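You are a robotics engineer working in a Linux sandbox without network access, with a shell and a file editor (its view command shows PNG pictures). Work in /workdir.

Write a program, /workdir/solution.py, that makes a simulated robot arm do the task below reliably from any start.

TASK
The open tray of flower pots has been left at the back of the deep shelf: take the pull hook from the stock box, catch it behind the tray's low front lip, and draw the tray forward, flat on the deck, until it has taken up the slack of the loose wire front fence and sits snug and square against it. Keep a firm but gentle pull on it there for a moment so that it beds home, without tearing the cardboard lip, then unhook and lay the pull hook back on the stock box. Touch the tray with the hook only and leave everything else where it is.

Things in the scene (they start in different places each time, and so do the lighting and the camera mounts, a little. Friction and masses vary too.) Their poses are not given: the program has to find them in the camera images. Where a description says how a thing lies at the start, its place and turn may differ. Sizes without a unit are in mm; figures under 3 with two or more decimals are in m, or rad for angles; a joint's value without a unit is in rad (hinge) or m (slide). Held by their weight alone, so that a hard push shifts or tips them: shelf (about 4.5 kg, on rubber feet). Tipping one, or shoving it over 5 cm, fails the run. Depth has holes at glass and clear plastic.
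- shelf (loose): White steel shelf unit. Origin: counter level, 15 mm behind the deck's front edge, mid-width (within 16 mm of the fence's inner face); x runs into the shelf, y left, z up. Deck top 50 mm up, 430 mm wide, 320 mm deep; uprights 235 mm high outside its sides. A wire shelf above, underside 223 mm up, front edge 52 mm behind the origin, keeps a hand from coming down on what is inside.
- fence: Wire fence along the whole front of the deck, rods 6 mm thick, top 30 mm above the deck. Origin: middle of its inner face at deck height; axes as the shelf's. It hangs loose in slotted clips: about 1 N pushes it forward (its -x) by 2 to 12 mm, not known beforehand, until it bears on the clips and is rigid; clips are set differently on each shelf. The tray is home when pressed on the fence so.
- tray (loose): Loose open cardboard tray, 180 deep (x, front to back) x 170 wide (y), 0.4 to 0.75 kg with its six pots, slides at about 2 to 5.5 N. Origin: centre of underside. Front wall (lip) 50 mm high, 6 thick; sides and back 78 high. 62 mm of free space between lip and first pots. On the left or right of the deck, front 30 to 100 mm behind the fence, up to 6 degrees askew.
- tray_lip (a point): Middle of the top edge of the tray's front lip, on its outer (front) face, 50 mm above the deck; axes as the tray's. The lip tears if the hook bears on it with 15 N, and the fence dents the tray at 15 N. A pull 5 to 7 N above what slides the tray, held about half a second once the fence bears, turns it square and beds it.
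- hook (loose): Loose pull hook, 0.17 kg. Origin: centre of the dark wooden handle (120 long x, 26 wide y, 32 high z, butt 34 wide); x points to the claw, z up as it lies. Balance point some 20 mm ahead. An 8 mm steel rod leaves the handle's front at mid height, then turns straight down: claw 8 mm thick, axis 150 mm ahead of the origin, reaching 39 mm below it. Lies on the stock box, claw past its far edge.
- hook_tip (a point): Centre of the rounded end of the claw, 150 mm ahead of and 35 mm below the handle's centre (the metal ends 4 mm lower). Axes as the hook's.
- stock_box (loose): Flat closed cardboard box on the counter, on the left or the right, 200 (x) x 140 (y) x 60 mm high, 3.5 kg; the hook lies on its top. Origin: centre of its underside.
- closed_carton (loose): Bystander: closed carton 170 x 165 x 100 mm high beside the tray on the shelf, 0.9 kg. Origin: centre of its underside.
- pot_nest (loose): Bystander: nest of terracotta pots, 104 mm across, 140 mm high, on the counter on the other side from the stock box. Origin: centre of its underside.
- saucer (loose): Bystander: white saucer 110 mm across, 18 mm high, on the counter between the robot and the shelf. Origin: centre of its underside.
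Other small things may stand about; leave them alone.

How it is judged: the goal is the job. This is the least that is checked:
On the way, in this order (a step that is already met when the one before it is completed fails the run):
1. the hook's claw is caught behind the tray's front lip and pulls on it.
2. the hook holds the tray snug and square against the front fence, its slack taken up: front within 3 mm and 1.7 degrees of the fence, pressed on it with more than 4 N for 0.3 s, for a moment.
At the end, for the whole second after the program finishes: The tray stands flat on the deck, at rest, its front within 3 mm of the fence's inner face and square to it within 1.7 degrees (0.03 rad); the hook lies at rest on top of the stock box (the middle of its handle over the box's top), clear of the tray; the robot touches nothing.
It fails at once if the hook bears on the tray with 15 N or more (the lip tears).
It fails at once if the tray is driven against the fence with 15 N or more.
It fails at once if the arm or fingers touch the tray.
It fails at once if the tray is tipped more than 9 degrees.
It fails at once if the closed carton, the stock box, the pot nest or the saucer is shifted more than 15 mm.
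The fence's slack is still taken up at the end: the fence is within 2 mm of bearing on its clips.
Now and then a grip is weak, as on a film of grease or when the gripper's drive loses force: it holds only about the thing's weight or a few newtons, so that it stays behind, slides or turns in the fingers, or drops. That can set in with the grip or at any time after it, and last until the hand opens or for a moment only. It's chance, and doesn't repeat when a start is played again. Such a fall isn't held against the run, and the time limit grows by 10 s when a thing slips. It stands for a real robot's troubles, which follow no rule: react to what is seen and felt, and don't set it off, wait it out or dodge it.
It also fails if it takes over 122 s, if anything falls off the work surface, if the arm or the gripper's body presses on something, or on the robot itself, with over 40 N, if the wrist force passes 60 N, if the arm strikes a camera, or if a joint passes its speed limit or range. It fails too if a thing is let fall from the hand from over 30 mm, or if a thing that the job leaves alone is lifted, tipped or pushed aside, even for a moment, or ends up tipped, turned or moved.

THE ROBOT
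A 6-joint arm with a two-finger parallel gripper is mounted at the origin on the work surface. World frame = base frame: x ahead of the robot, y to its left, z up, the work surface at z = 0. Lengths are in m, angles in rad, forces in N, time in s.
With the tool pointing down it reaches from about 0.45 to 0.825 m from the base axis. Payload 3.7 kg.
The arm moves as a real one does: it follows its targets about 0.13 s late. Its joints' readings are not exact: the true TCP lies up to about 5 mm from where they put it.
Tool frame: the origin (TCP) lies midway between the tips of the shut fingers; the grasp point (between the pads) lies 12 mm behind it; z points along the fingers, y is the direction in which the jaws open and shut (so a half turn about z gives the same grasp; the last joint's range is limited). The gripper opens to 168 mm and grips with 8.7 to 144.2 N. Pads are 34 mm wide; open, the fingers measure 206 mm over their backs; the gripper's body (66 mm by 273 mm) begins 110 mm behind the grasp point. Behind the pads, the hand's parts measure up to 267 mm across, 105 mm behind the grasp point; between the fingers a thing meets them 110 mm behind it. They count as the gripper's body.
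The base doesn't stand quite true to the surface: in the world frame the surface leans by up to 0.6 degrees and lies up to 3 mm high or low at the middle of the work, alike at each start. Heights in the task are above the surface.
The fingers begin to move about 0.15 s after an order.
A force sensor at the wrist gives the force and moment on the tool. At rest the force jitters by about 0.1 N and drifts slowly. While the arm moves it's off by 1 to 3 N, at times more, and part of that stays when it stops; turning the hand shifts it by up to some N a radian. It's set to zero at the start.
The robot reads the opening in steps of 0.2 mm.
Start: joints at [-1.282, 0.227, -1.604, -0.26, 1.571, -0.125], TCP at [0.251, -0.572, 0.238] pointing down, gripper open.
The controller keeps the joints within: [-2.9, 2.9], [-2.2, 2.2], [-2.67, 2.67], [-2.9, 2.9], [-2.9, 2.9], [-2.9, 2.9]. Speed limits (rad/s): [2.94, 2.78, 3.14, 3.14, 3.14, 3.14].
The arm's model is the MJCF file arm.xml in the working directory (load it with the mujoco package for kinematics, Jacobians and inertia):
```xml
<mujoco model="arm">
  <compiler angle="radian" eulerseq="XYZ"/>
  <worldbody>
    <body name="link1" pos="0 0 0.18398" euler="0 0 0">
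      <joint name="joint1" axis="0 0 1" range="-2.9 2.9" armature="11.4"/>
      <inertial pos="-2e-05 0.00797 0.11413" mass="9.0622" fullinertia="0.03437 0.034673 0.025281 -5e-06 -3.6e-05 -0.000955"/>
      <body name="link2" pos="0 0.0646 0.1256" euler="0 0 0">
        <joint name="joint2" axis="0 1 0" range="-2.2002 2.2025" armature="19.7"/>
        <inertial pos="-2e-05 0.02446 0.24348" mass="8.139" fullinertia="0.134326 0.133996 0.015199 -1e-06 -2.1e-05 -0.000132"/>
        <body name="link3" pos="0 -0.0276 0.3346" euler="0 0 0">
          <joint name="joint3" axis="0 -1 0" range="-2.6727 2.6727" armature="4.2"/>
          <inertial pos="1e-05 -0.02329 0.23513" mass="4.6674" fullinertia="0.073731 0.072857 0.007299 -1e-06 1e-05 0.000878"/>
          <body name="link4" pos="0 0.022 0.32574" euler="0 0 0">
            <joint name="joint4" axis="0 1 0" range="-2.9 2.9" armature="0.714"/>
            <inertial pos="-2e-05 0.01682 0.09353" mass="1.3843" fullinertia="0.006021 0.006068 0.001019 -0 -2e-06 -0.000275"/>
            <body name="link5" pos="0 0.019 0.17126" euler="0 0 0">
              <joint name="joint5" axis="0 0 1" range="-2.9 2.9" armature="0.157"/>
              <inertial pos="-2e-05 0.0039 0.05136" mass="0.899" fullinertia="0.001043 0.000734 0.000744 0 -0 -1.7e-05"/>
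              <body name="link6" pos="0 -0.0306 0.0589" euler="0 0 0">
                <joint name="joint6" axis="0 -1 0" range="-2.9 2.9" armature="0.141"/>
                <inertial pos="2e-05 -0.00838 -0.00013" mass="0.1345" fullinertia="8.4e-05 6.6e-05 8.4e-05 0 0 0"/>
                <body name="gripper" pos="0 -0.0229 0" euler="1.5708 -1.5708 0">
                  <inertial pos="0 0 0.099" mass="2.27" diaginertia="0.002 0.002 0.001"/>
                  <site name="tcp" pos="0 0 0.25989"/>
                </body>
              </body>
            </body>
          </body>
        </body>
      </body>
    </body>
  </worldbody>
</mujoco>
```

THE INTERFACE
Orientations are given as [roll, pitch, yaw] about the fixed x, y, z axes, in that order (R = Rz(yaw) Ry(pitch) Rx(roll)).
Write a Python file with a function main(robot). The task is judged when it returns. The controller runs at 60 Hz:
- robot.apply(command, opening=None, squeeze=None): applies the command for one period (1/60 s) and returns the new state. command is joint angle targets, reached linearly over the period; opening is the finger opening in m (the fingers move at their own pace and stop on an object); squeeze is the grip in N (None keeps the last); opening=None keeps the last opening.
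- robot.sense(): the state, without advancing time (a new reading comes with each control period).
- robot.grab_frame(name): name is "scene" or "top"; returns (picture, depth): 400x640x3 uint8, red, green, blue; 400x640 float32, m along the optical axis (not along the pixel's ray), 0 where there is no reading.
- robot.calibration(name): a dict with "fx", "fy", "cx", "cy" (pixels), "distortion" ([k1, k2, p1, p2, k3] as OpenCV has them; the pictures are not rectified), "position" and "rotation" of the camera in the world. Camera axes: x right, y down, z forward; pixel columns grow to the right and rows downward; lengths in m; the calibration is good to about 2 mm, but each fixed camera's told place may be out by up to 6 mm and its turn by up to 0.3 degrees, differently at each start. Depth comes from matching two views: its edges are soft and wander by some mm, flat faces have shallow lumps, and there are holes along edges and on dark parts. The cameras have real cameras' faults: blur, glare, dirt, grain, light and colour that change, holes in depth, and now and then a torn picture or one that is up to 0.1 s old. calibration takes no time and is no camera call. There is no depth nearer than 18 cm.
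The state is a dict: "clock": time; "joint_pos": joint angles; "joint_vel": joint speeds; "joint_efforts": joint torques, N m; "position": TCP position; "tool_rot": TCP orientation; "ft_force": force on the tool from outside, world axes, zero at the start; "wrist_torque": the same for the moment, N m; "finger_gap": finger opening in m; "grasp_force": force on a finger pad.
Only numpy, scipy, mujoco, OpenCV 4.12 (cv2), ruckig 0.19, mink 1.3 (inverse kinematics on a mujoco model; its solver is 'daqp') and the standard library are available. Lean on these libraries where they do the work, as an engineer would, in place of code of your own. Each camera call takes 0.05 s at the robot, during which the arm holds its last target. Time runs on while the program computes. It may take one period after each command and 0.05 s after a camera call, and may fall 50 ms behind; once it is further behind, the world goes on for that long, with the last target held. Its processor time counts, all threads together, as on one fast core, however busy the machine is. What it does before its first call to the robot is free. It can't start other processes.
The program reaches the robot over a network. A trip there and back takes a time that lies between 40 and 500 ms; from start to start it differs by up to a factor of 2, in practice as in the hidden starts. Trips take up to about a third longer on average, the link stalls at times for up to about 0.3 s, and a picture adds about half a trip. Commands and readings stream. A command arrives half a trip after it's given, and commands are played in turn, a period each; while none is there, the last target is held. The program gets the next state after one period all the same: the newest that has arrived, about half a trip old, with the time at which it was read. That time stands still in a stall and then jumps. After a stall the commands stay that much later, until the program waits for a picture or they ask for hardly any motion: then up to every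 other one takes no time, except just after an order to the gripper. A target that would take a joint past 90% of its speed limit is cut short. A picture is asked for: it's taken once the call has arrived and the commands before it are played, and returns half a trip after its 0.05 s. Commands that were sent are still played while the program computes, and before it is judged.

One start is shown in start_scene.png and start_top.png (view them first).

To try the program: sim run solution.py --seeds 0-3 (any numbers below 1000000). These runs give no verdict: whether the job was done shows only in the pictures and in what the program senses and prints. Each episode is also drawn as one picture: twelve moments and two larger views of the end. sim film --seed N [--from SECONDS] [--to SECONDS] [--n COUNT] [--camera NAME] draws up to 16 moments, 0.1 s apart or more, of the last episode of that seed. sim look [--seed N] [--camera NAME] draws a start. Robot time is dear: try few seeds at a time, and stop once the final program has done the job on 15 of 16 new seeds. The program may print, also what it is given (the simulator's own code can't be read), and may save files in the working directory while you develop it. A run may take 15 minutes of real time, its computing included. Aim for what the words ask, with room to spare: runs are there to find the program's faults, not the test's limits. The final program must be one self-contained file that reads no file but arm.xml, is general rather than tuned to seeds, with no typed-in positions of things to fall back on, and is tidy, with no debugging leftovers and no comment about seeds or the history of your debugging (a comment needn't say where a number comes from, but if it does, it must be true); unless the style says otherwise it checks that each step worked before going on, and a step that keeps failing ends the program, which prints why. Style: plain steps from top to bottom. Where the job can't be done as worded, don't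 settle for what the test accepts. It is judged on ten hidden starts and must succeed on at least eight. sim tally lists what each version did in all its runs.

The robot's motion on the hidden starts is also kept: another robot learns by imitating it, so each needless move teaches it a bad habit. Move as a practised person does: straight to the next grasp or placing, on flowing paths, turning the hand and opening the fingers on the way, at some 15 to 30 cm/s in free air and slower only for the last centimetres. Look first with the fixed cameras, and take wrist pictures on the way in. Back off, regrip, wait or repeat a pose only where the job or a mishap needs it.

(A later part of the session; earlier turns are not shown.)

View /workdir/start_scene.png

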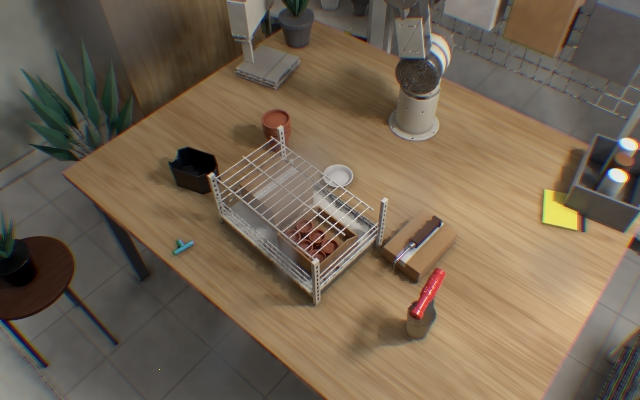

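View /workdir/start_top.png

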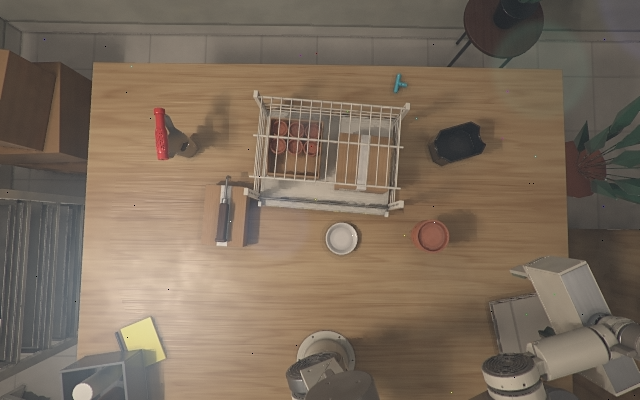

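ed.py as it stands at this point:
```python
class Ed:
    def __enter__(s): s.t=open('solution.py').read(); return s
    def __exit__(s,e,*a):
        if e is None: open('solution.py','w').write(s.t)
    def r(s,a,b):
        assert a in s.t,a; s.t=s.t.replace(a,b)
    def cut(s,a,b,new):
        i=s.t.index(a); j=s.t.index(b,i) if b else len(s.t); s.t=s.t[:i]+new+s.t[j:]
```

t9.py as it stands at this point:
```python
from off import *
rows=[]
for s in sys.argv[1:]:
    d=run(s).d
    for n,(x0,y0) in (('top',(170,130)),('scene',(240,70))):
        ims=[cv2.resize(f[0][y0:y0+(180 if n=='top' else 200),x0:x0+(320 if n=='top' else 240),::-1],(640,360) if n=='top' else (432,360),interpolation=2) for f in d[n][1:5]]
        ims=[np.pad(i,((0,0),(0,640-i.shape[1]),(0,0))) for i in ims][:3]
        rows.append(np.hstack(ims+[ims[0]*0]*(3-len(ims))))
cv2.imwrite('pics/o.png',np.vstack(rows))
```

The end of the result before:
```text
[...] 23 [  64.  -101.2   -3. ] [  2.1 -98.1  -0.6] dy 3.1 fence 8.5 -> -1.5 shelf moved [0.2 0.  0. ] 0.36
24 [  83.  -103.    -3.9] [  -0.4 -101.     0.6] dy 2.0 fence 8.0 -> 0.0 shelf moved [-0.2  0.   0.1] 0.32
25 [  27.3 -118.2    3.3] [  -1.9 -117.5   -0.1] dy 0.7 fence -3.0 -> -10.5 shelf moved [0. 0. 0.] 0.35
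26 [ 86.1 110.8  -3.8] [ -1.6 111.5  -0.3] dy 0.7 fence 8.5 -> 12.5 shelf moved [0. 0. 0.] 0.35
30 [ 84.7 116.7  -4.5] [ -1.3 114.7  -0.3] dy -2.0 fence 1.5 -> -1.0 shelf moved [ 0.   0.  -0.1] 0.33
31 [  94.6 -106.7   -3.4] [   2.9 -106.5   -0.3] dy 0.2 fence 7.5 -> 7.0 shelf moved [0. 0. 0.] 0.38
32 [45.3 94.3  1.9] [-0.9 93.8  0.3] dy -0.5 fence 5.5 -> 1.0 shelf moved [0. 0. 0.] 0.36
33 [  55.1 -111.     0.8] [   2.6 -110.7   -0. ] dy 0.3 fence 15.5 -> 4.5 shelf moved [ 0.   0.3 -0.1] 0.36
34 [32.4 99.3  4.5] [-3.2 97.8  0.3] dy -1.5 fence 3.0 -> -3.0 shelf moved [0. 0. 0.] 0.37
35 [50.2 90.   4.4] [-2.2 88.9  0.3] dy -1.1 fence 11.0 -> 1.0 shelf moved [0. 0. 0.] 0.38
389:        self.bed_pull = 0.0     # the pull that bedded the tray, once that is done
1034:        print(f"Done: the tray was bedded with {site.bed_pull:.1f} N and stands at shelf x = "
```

```bash
cd /workdir; python - <<'E'
from ed import Ed
with Ed() as e:
    e.r("(-0.222, 0.222))))\n","(-0.222, 0.222))))\nCLIPS_X = 0.005             # in pictures, no shelf's clips stopped the fence further back than this\n")
    e.r("max(site.fence + 0.001, 0.008)","max(site.fence + 0.001, CLIPS_X + 0.003)")
    e.r("max(self.fence, 0.005)","max(self.fence, CLIPS_X)"); e.r("min(site.fence, 0.005)","min(site.fence, CLIPS_X)")
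E
grep -E "^(def|class) " solution.py | sort | uniq -d; wc solution.py; sim run solution.py --seeds 100-107
```

```text
 1039  6091 49066 solution.py
seed 100: ran (25.87 s, 0.38 s of it while the program computed)
  peaks (forces smoothed over 0.04 s; joint_speed as a share of its limit): {'wrist_N': 8.76, 'joint_speed': 0.27}
  printed:
    Done: the tray was bedded with 8.2 N and stands at shelf x = -2.6 mm, 0.3 degrees off square; the hook is back on the stock box.
seed 101: ran (26.52 s, 0.38 s of it while the program computed)
  peaks (forces smoothed over 0.04 s; joint_speed as a share of its limit): {'wrist_N': 9.31, 'joint_speed': 0.33}
  printed:
    Done: the tray was bedded with 8.4 N and stands at shelf x = 3.7 mm, 0.2 degrees off square; the hook is back on the stock box.
seed 102: ran (21.47 s, 0.37 s of it while the program computed)
  peaks (forces smoothed over 0.04 s; joint_speed as a share of its limit): {'wrist_N': 12.29, 'joint_speed': 0.3}
  printed:
    Done: the tray was bedded with 9.5 N and stands at shelf x = 1.0 mm, 0.3 degrees off square; the hook is back on the stock box.
seed 103: ran (27.48 s, 0.35 s of it while the program computed)
  peaks (forces smoothed over 0.04 s; joint_speed as a share of its limit): {'wrist_N': 8.98, 'joint_speed': 0.27}
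  printed:
    Done: the tray was bedded with 7.7 N and stands at shelf x = -3.3 mm, 0.2 degrees off square; the hook is back on the stock box.
seed 104: ran (27.93 s, 0.34 s of it while the program computed)
  peaks (forces smoothed over 0.04 s; joint_speed as a share of its limit): {'wrist_N': 9.38, 'joint_speed': 0.3}
  printed:
    Done: the tray was bedded with 8.2 N and stands at shelf x = 2.1 mm, 0.4 degrees off square; the hook is back on the stock box.
seed 105: ran (22.62 s, 0.34 s of it while the program computed)
  peaks (forces smoothed over 0.04 s; joint_speed as a share of its limit): {'wrist_N': 9.29, 'joint_speed': 0.26}
  printed:
    Done: the tray was bedded with 8.2 N and stands at shelf x = 1.1 mm, 0.1 degrees off square; the hook is back on the stock box.
seed 106: ran (27.13 s, 0.34 s of it while the program computed)
  peaks (forces smoothed over 0.04 s; joint_speed as a share of its limit): {'wrist_N': 9.99, 'joint_speed': 0.24}
  printed:
    Done: the tray was bedded with 8.9 N and stands at shelf x = -1.6 mm, 0.3 degrees off square; the hook is back on the stock box.
seed 107: ran (34.87 s, 0.48 s of it while the program computed)
  peaks (forces smoothed over 0.04 s; joint_speed as a share of its limit): {'wrist_N': 9.49, 'joint_speed': 0.33}
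  printed:
    Mishap: the grip gave way while the hook was carried.
    Done: the tray was bedded with 9.1 N and stands at shelf x = 0.6 mm, 0.1 degrees off square; the hook is back on the stock box.
seed 100 drawn, picture: /workdir/pics/film_55_100.png
seed 101 drawn, picture: /workdir/pics/film_55_101.png
seed 102 drawn, picture: /workdir/pics/film_55_102.png
seed 103 drawn, picture: /workdir/pics/film_55_103.png
seed 104 drawn, picture: /workdir/pics/film_55_104.png
seed 105 drawn, picture: /workdir/pics/film_55_105.png
seed 106 drawn, picture: /workdir/pics/film_55_106.png
seed 107 drawn, picture: /workdir/pics/film_55_107.png
8 run
```

```bash
cd /workdir; sim run solution.py --seeds 108-115 | grep -v drawn; python - <<'E'
import cv2,glob,numpy as np
ims=[]
for s in range(100,116):
    im=cv2.imread(sorted(glob.glob(f'pics/film_*_{s}.png'))[-1])[760:1050,80:520]; im=cv2.resize(im,None,fx=1.1,fy=1.1,interpolation=2); cv2.putText(im,str(s),(5,18),0,.6,(0,255,255),2); ims.append(im)
cv2.imwrite('pics/o.png',np.vstack([np.hstack(ims[k:k+4]) for k in range(0,16,4)]))
E
sim tally | tail -8
```

View /workdir/pics/o.png

View /workdir/pics/film_55_107.png

```text
seed 108: ran (28.47 s, 0.35 s of it while the program computed)
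  peaks (forces smoothed over 0.04 s; joint_speed as a share of its limit): {'wrist_N': 9.56, 'joint_speed': 0.31}
  printed:
    Done: the tray was bedded with 8.3 N and stands at shelf x = -2.1 mm, 0.1 degrees off square; the hook is back on the stock box.
seed 109: ran (26.23 s, 0.36 s of it while the program computed)
  peaks (forces smoothed over 0.04 s; joint_speed as a share of its limit): {'wrist_N': 9.03, 'joint_speed': 0.31}
  printed:
    Done: the tray was bedded with 7.6 N and stands at shelf x = 3.2 mm, 0.0 degrees off square; the hook is back on the stock box.
seed 110: ran (23.17 s, 0.36 s of it while the program computed)
  peaks (forces smoothed over 0.04 s; joint_speed as a share of its limit): {'wrist_N': 8.37, 'joint_speed': 0.23}
  printed:
    Done: the tray was bedded with 7.8 N and stands at shelf x = 3.7 mm, 0.1 degrees off square; the hook is back on the stock box.
seed 111: ran (26.69 s, 0.37 s of it while the program computed)
  peaks (forces smoothed over 0.04 s; joint_speed as a share of its limit): {'wrist_N': 9.51, 'joint_speed': 0.32}
  printed:
    Done: the tray was bedded with 8.2 N and stands at shelf x = -0.6 mm, 0.1 degrees off square; the hook is back on the stock box.
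seed 112: ran (21.47 s, 0.33 s of it while the program computed)
  peaks (forces smoothed over 0.04 s; joint_speed as a share of its limit): {'wrist_N': 9.3, 'joint_speed': 0.4}
  printed:
    Done: the tray was bedded with 8.3 N and stands at shelf x = 0.2 mm, 0.7 degrees off square; the hook is back on the stock box.
seed 113: ran (23.59 s, 0.33 s of it while the program computed)
  peaks (forces smoothed over 0.04 s; joint_speed as a share of its limit): {'wrist_N': 9.09, 'joint_speed': 0.29}
  printed:
    Done: the tray was bedded with 8.3 N and stands at shelf x = 4.4 mm, 0.4 degrees off square; the hook is back on the stock box.
seed 114: ran (24.27 s, 0.38 s of it while the program computed)
  peaks (forces smoothed over 0.04 s; joint_speed as a share of its limit): {'wrist_N': 9.12, 'joint_speed': 0.3}
  printed:
    Done: the tray was bedded with 8.5 N and stands at shelf x = 1.6 mm, 0.4 degrees off square; the hook is back on the stock box.
seed 115: ran (22.57 s, 0.33 s of it while the program computed)
  peaks (forces smoothed over 0.04 s; joint_speed as a share of its limit): {'wrist_N': 9.12, 'joint_speed': 0.29}
  printed:
    Done: the tray was bedded with 8.0 N and stands at shelf x = 2.8 mm, 0.1 degrees off square; the hook is back on the stock box.
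8 run
version 16, devf.py: 1 runs, on seeds 25; peak wrist force 69 N, highest fall 1 mm, largest shift of a thing to be left alone 0 mm
version 17, devf.py: 1 runs, on seeds 26; peak wrist force 61 N, highest fall 0 mm, largest shift of a thing to be left alone 0 mm
version 18, devf.py: 1 runs, on seeds 25; peak wrist force 19 N, highest fall 8 mm, largest shift of a thing to be left alone 0 mm
version 19, devf.py: 1 runs, on seeds 26; peak wrist force 18 N, highest fall 0 mm, largest shift of a thing to be left alone 0 mm
version 20, dev.py: 4 runs, on seeds 30-33; peak wrist force 19 N, highest fall 0 mm, largest shift of a thing to be left alone 0 mm
version 21, devf.py: 1 runs, on seeds 34; peak wrist force 8 N, highest fall 0 mm, largest shift of a thing to be left alone 0 mm
version 22, devf.py: 1 runs, on seeds 35; peak wrist force 9 N, highest fall 112 mm, largest shift of a thing to be left alone 0 mm
version 23, solution.py as it stands: 16 runs, on seeds 100-115; peak wrist force 12 N, highest fall 0 mm, largest shift of a thing to be left alone 0 mm
```

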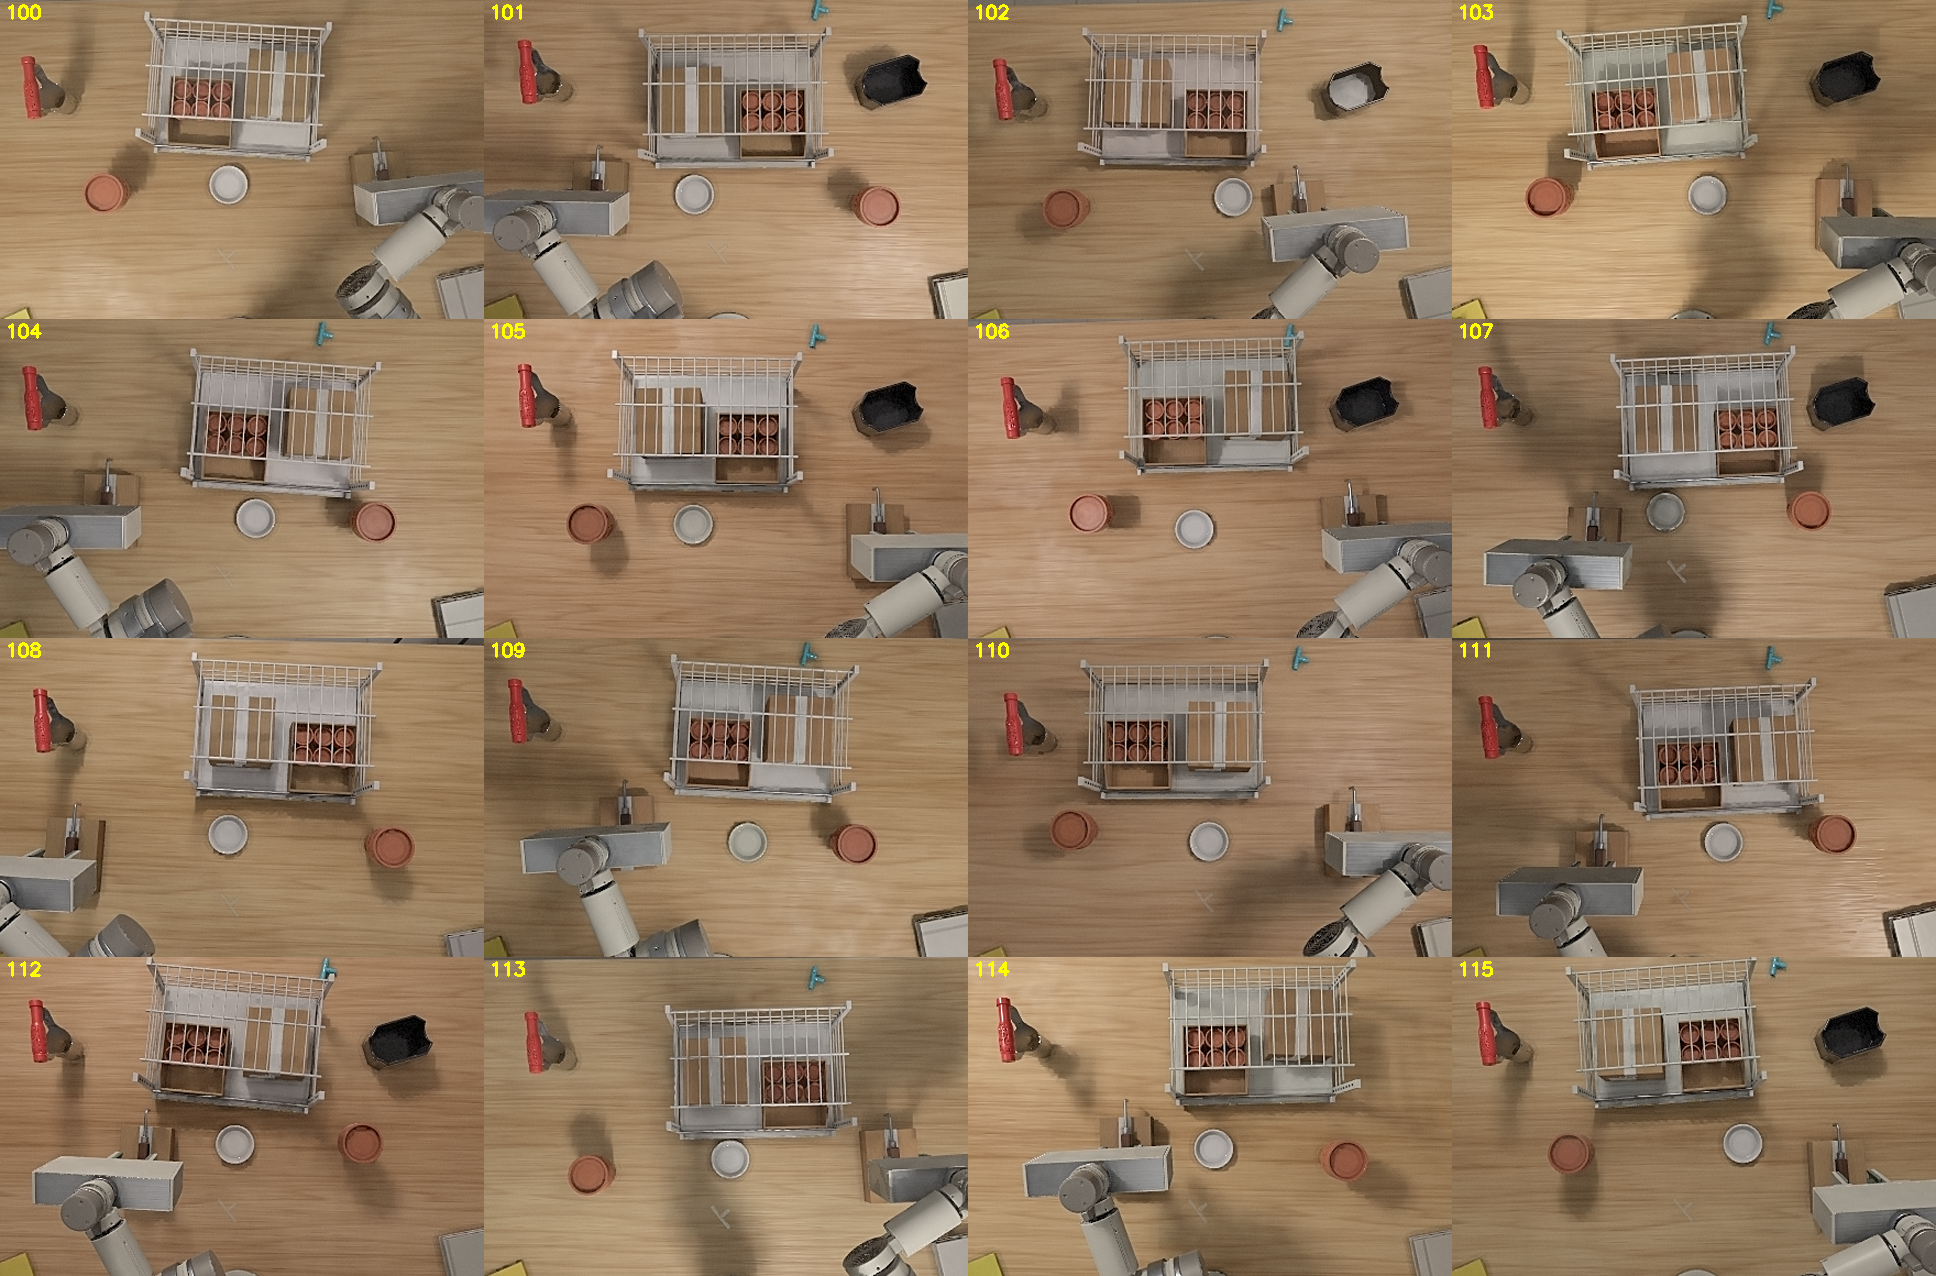

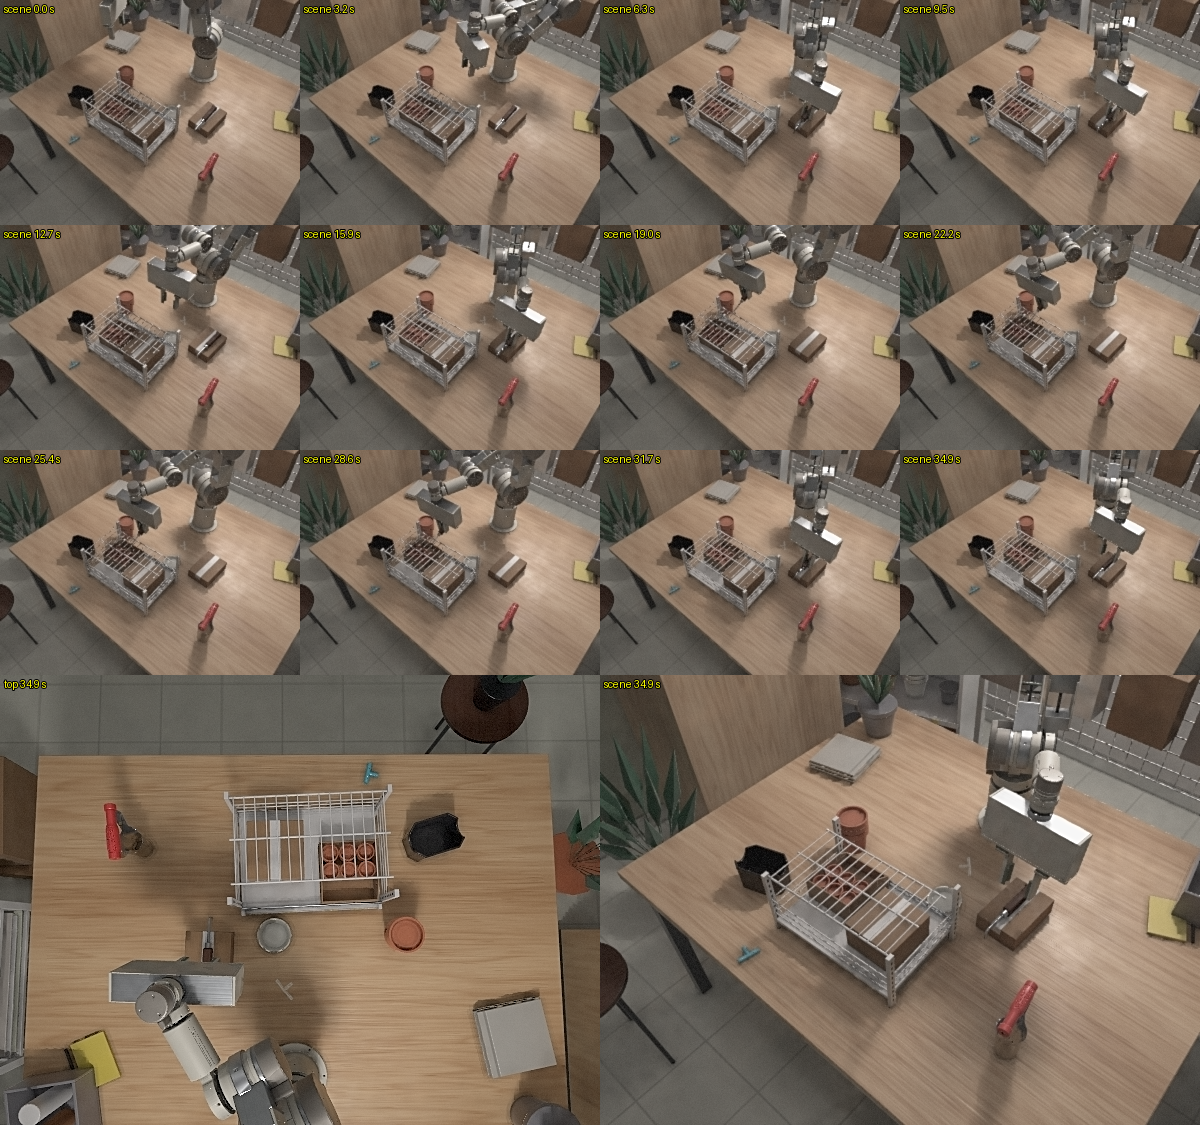

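```bash
cd /workdir; sim tally | cut -c1-170; grep -n -i "seed\|open(\|pickle\|print(" solution.py
```

```text
versions 1-11: 33 runs
version 12, devf.py: 1 runs, on seeds 23; peak wrist force 10 N, highest fall 8 mm, largest shift of a thing to be left alone 0 mm
version 13, devf.py: 1 runs, on seeds 22; peak wrist force 7 N, highest fall 61 mm, largest shift of a thing to be left alone 4 mm
version 14, devf.py: 1 runs, on seeds 24; peak wrist force 8 N, highest fall 0 mm, largest shift of a thing to be left alone 0 mm
version 15, devf.py: 1 runs, on seeds 22; peak wrist force 15 N, highest fall 69 mm, largest shift of a thing to be left alone 4 mm
version 16, devf.py: 1 runs, on seeds 25; peak wrist force 69 N, highest fall 1 mm, largest shift of a thing to be left alone 0 mm
version 17, devf.py: 1 runs, on seeds 26; peak wrist force 61 N, highest fall 0 mm, largest shift of a thing to be left alone 0 mm
version 18, devf.py: 1 runs, on seeds 25; peak wrist force 19 N, highest fall 8 mm, largest shift of a thing to be left alone 0 mm
version 19, devf.py: 1 runs, on seeds 26; peak wrist force 18 N, highest fall 0 mm, largest shift of a thing to be left alone 0 mm
version 20, dev.py: 4 runs, on seeds 30-33; peak wrist force 19 N, highest fall 0 mm, largest shift of a thing to be left alone 0 mm
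version 21, devf.py: 1 runs, on seeds 34; peak wrist force 8 N, highest fall 0 mm, largest shift of a thing to be left alone 0 mm
version 22, devf.py: 1 runs, on seeds 35; peak wrist force 9 N, highest fall 112 mm, largest shift of a thing to be left alone 0 mm
version 23, solution.py as it stands: 16 runs, on seeds 100-115; peak wrist force 12 N, highest fall 0 mm, largest shift of a thing to be left alone 0 mm
1021:            print(f"Mishap: {mishap}.")
1035:        print(f"Done: the tray was bedded with {site.bed_pull:.1f} N and stands at shelf x = "
1039:        print(f"Stopped: {reason}.")
```

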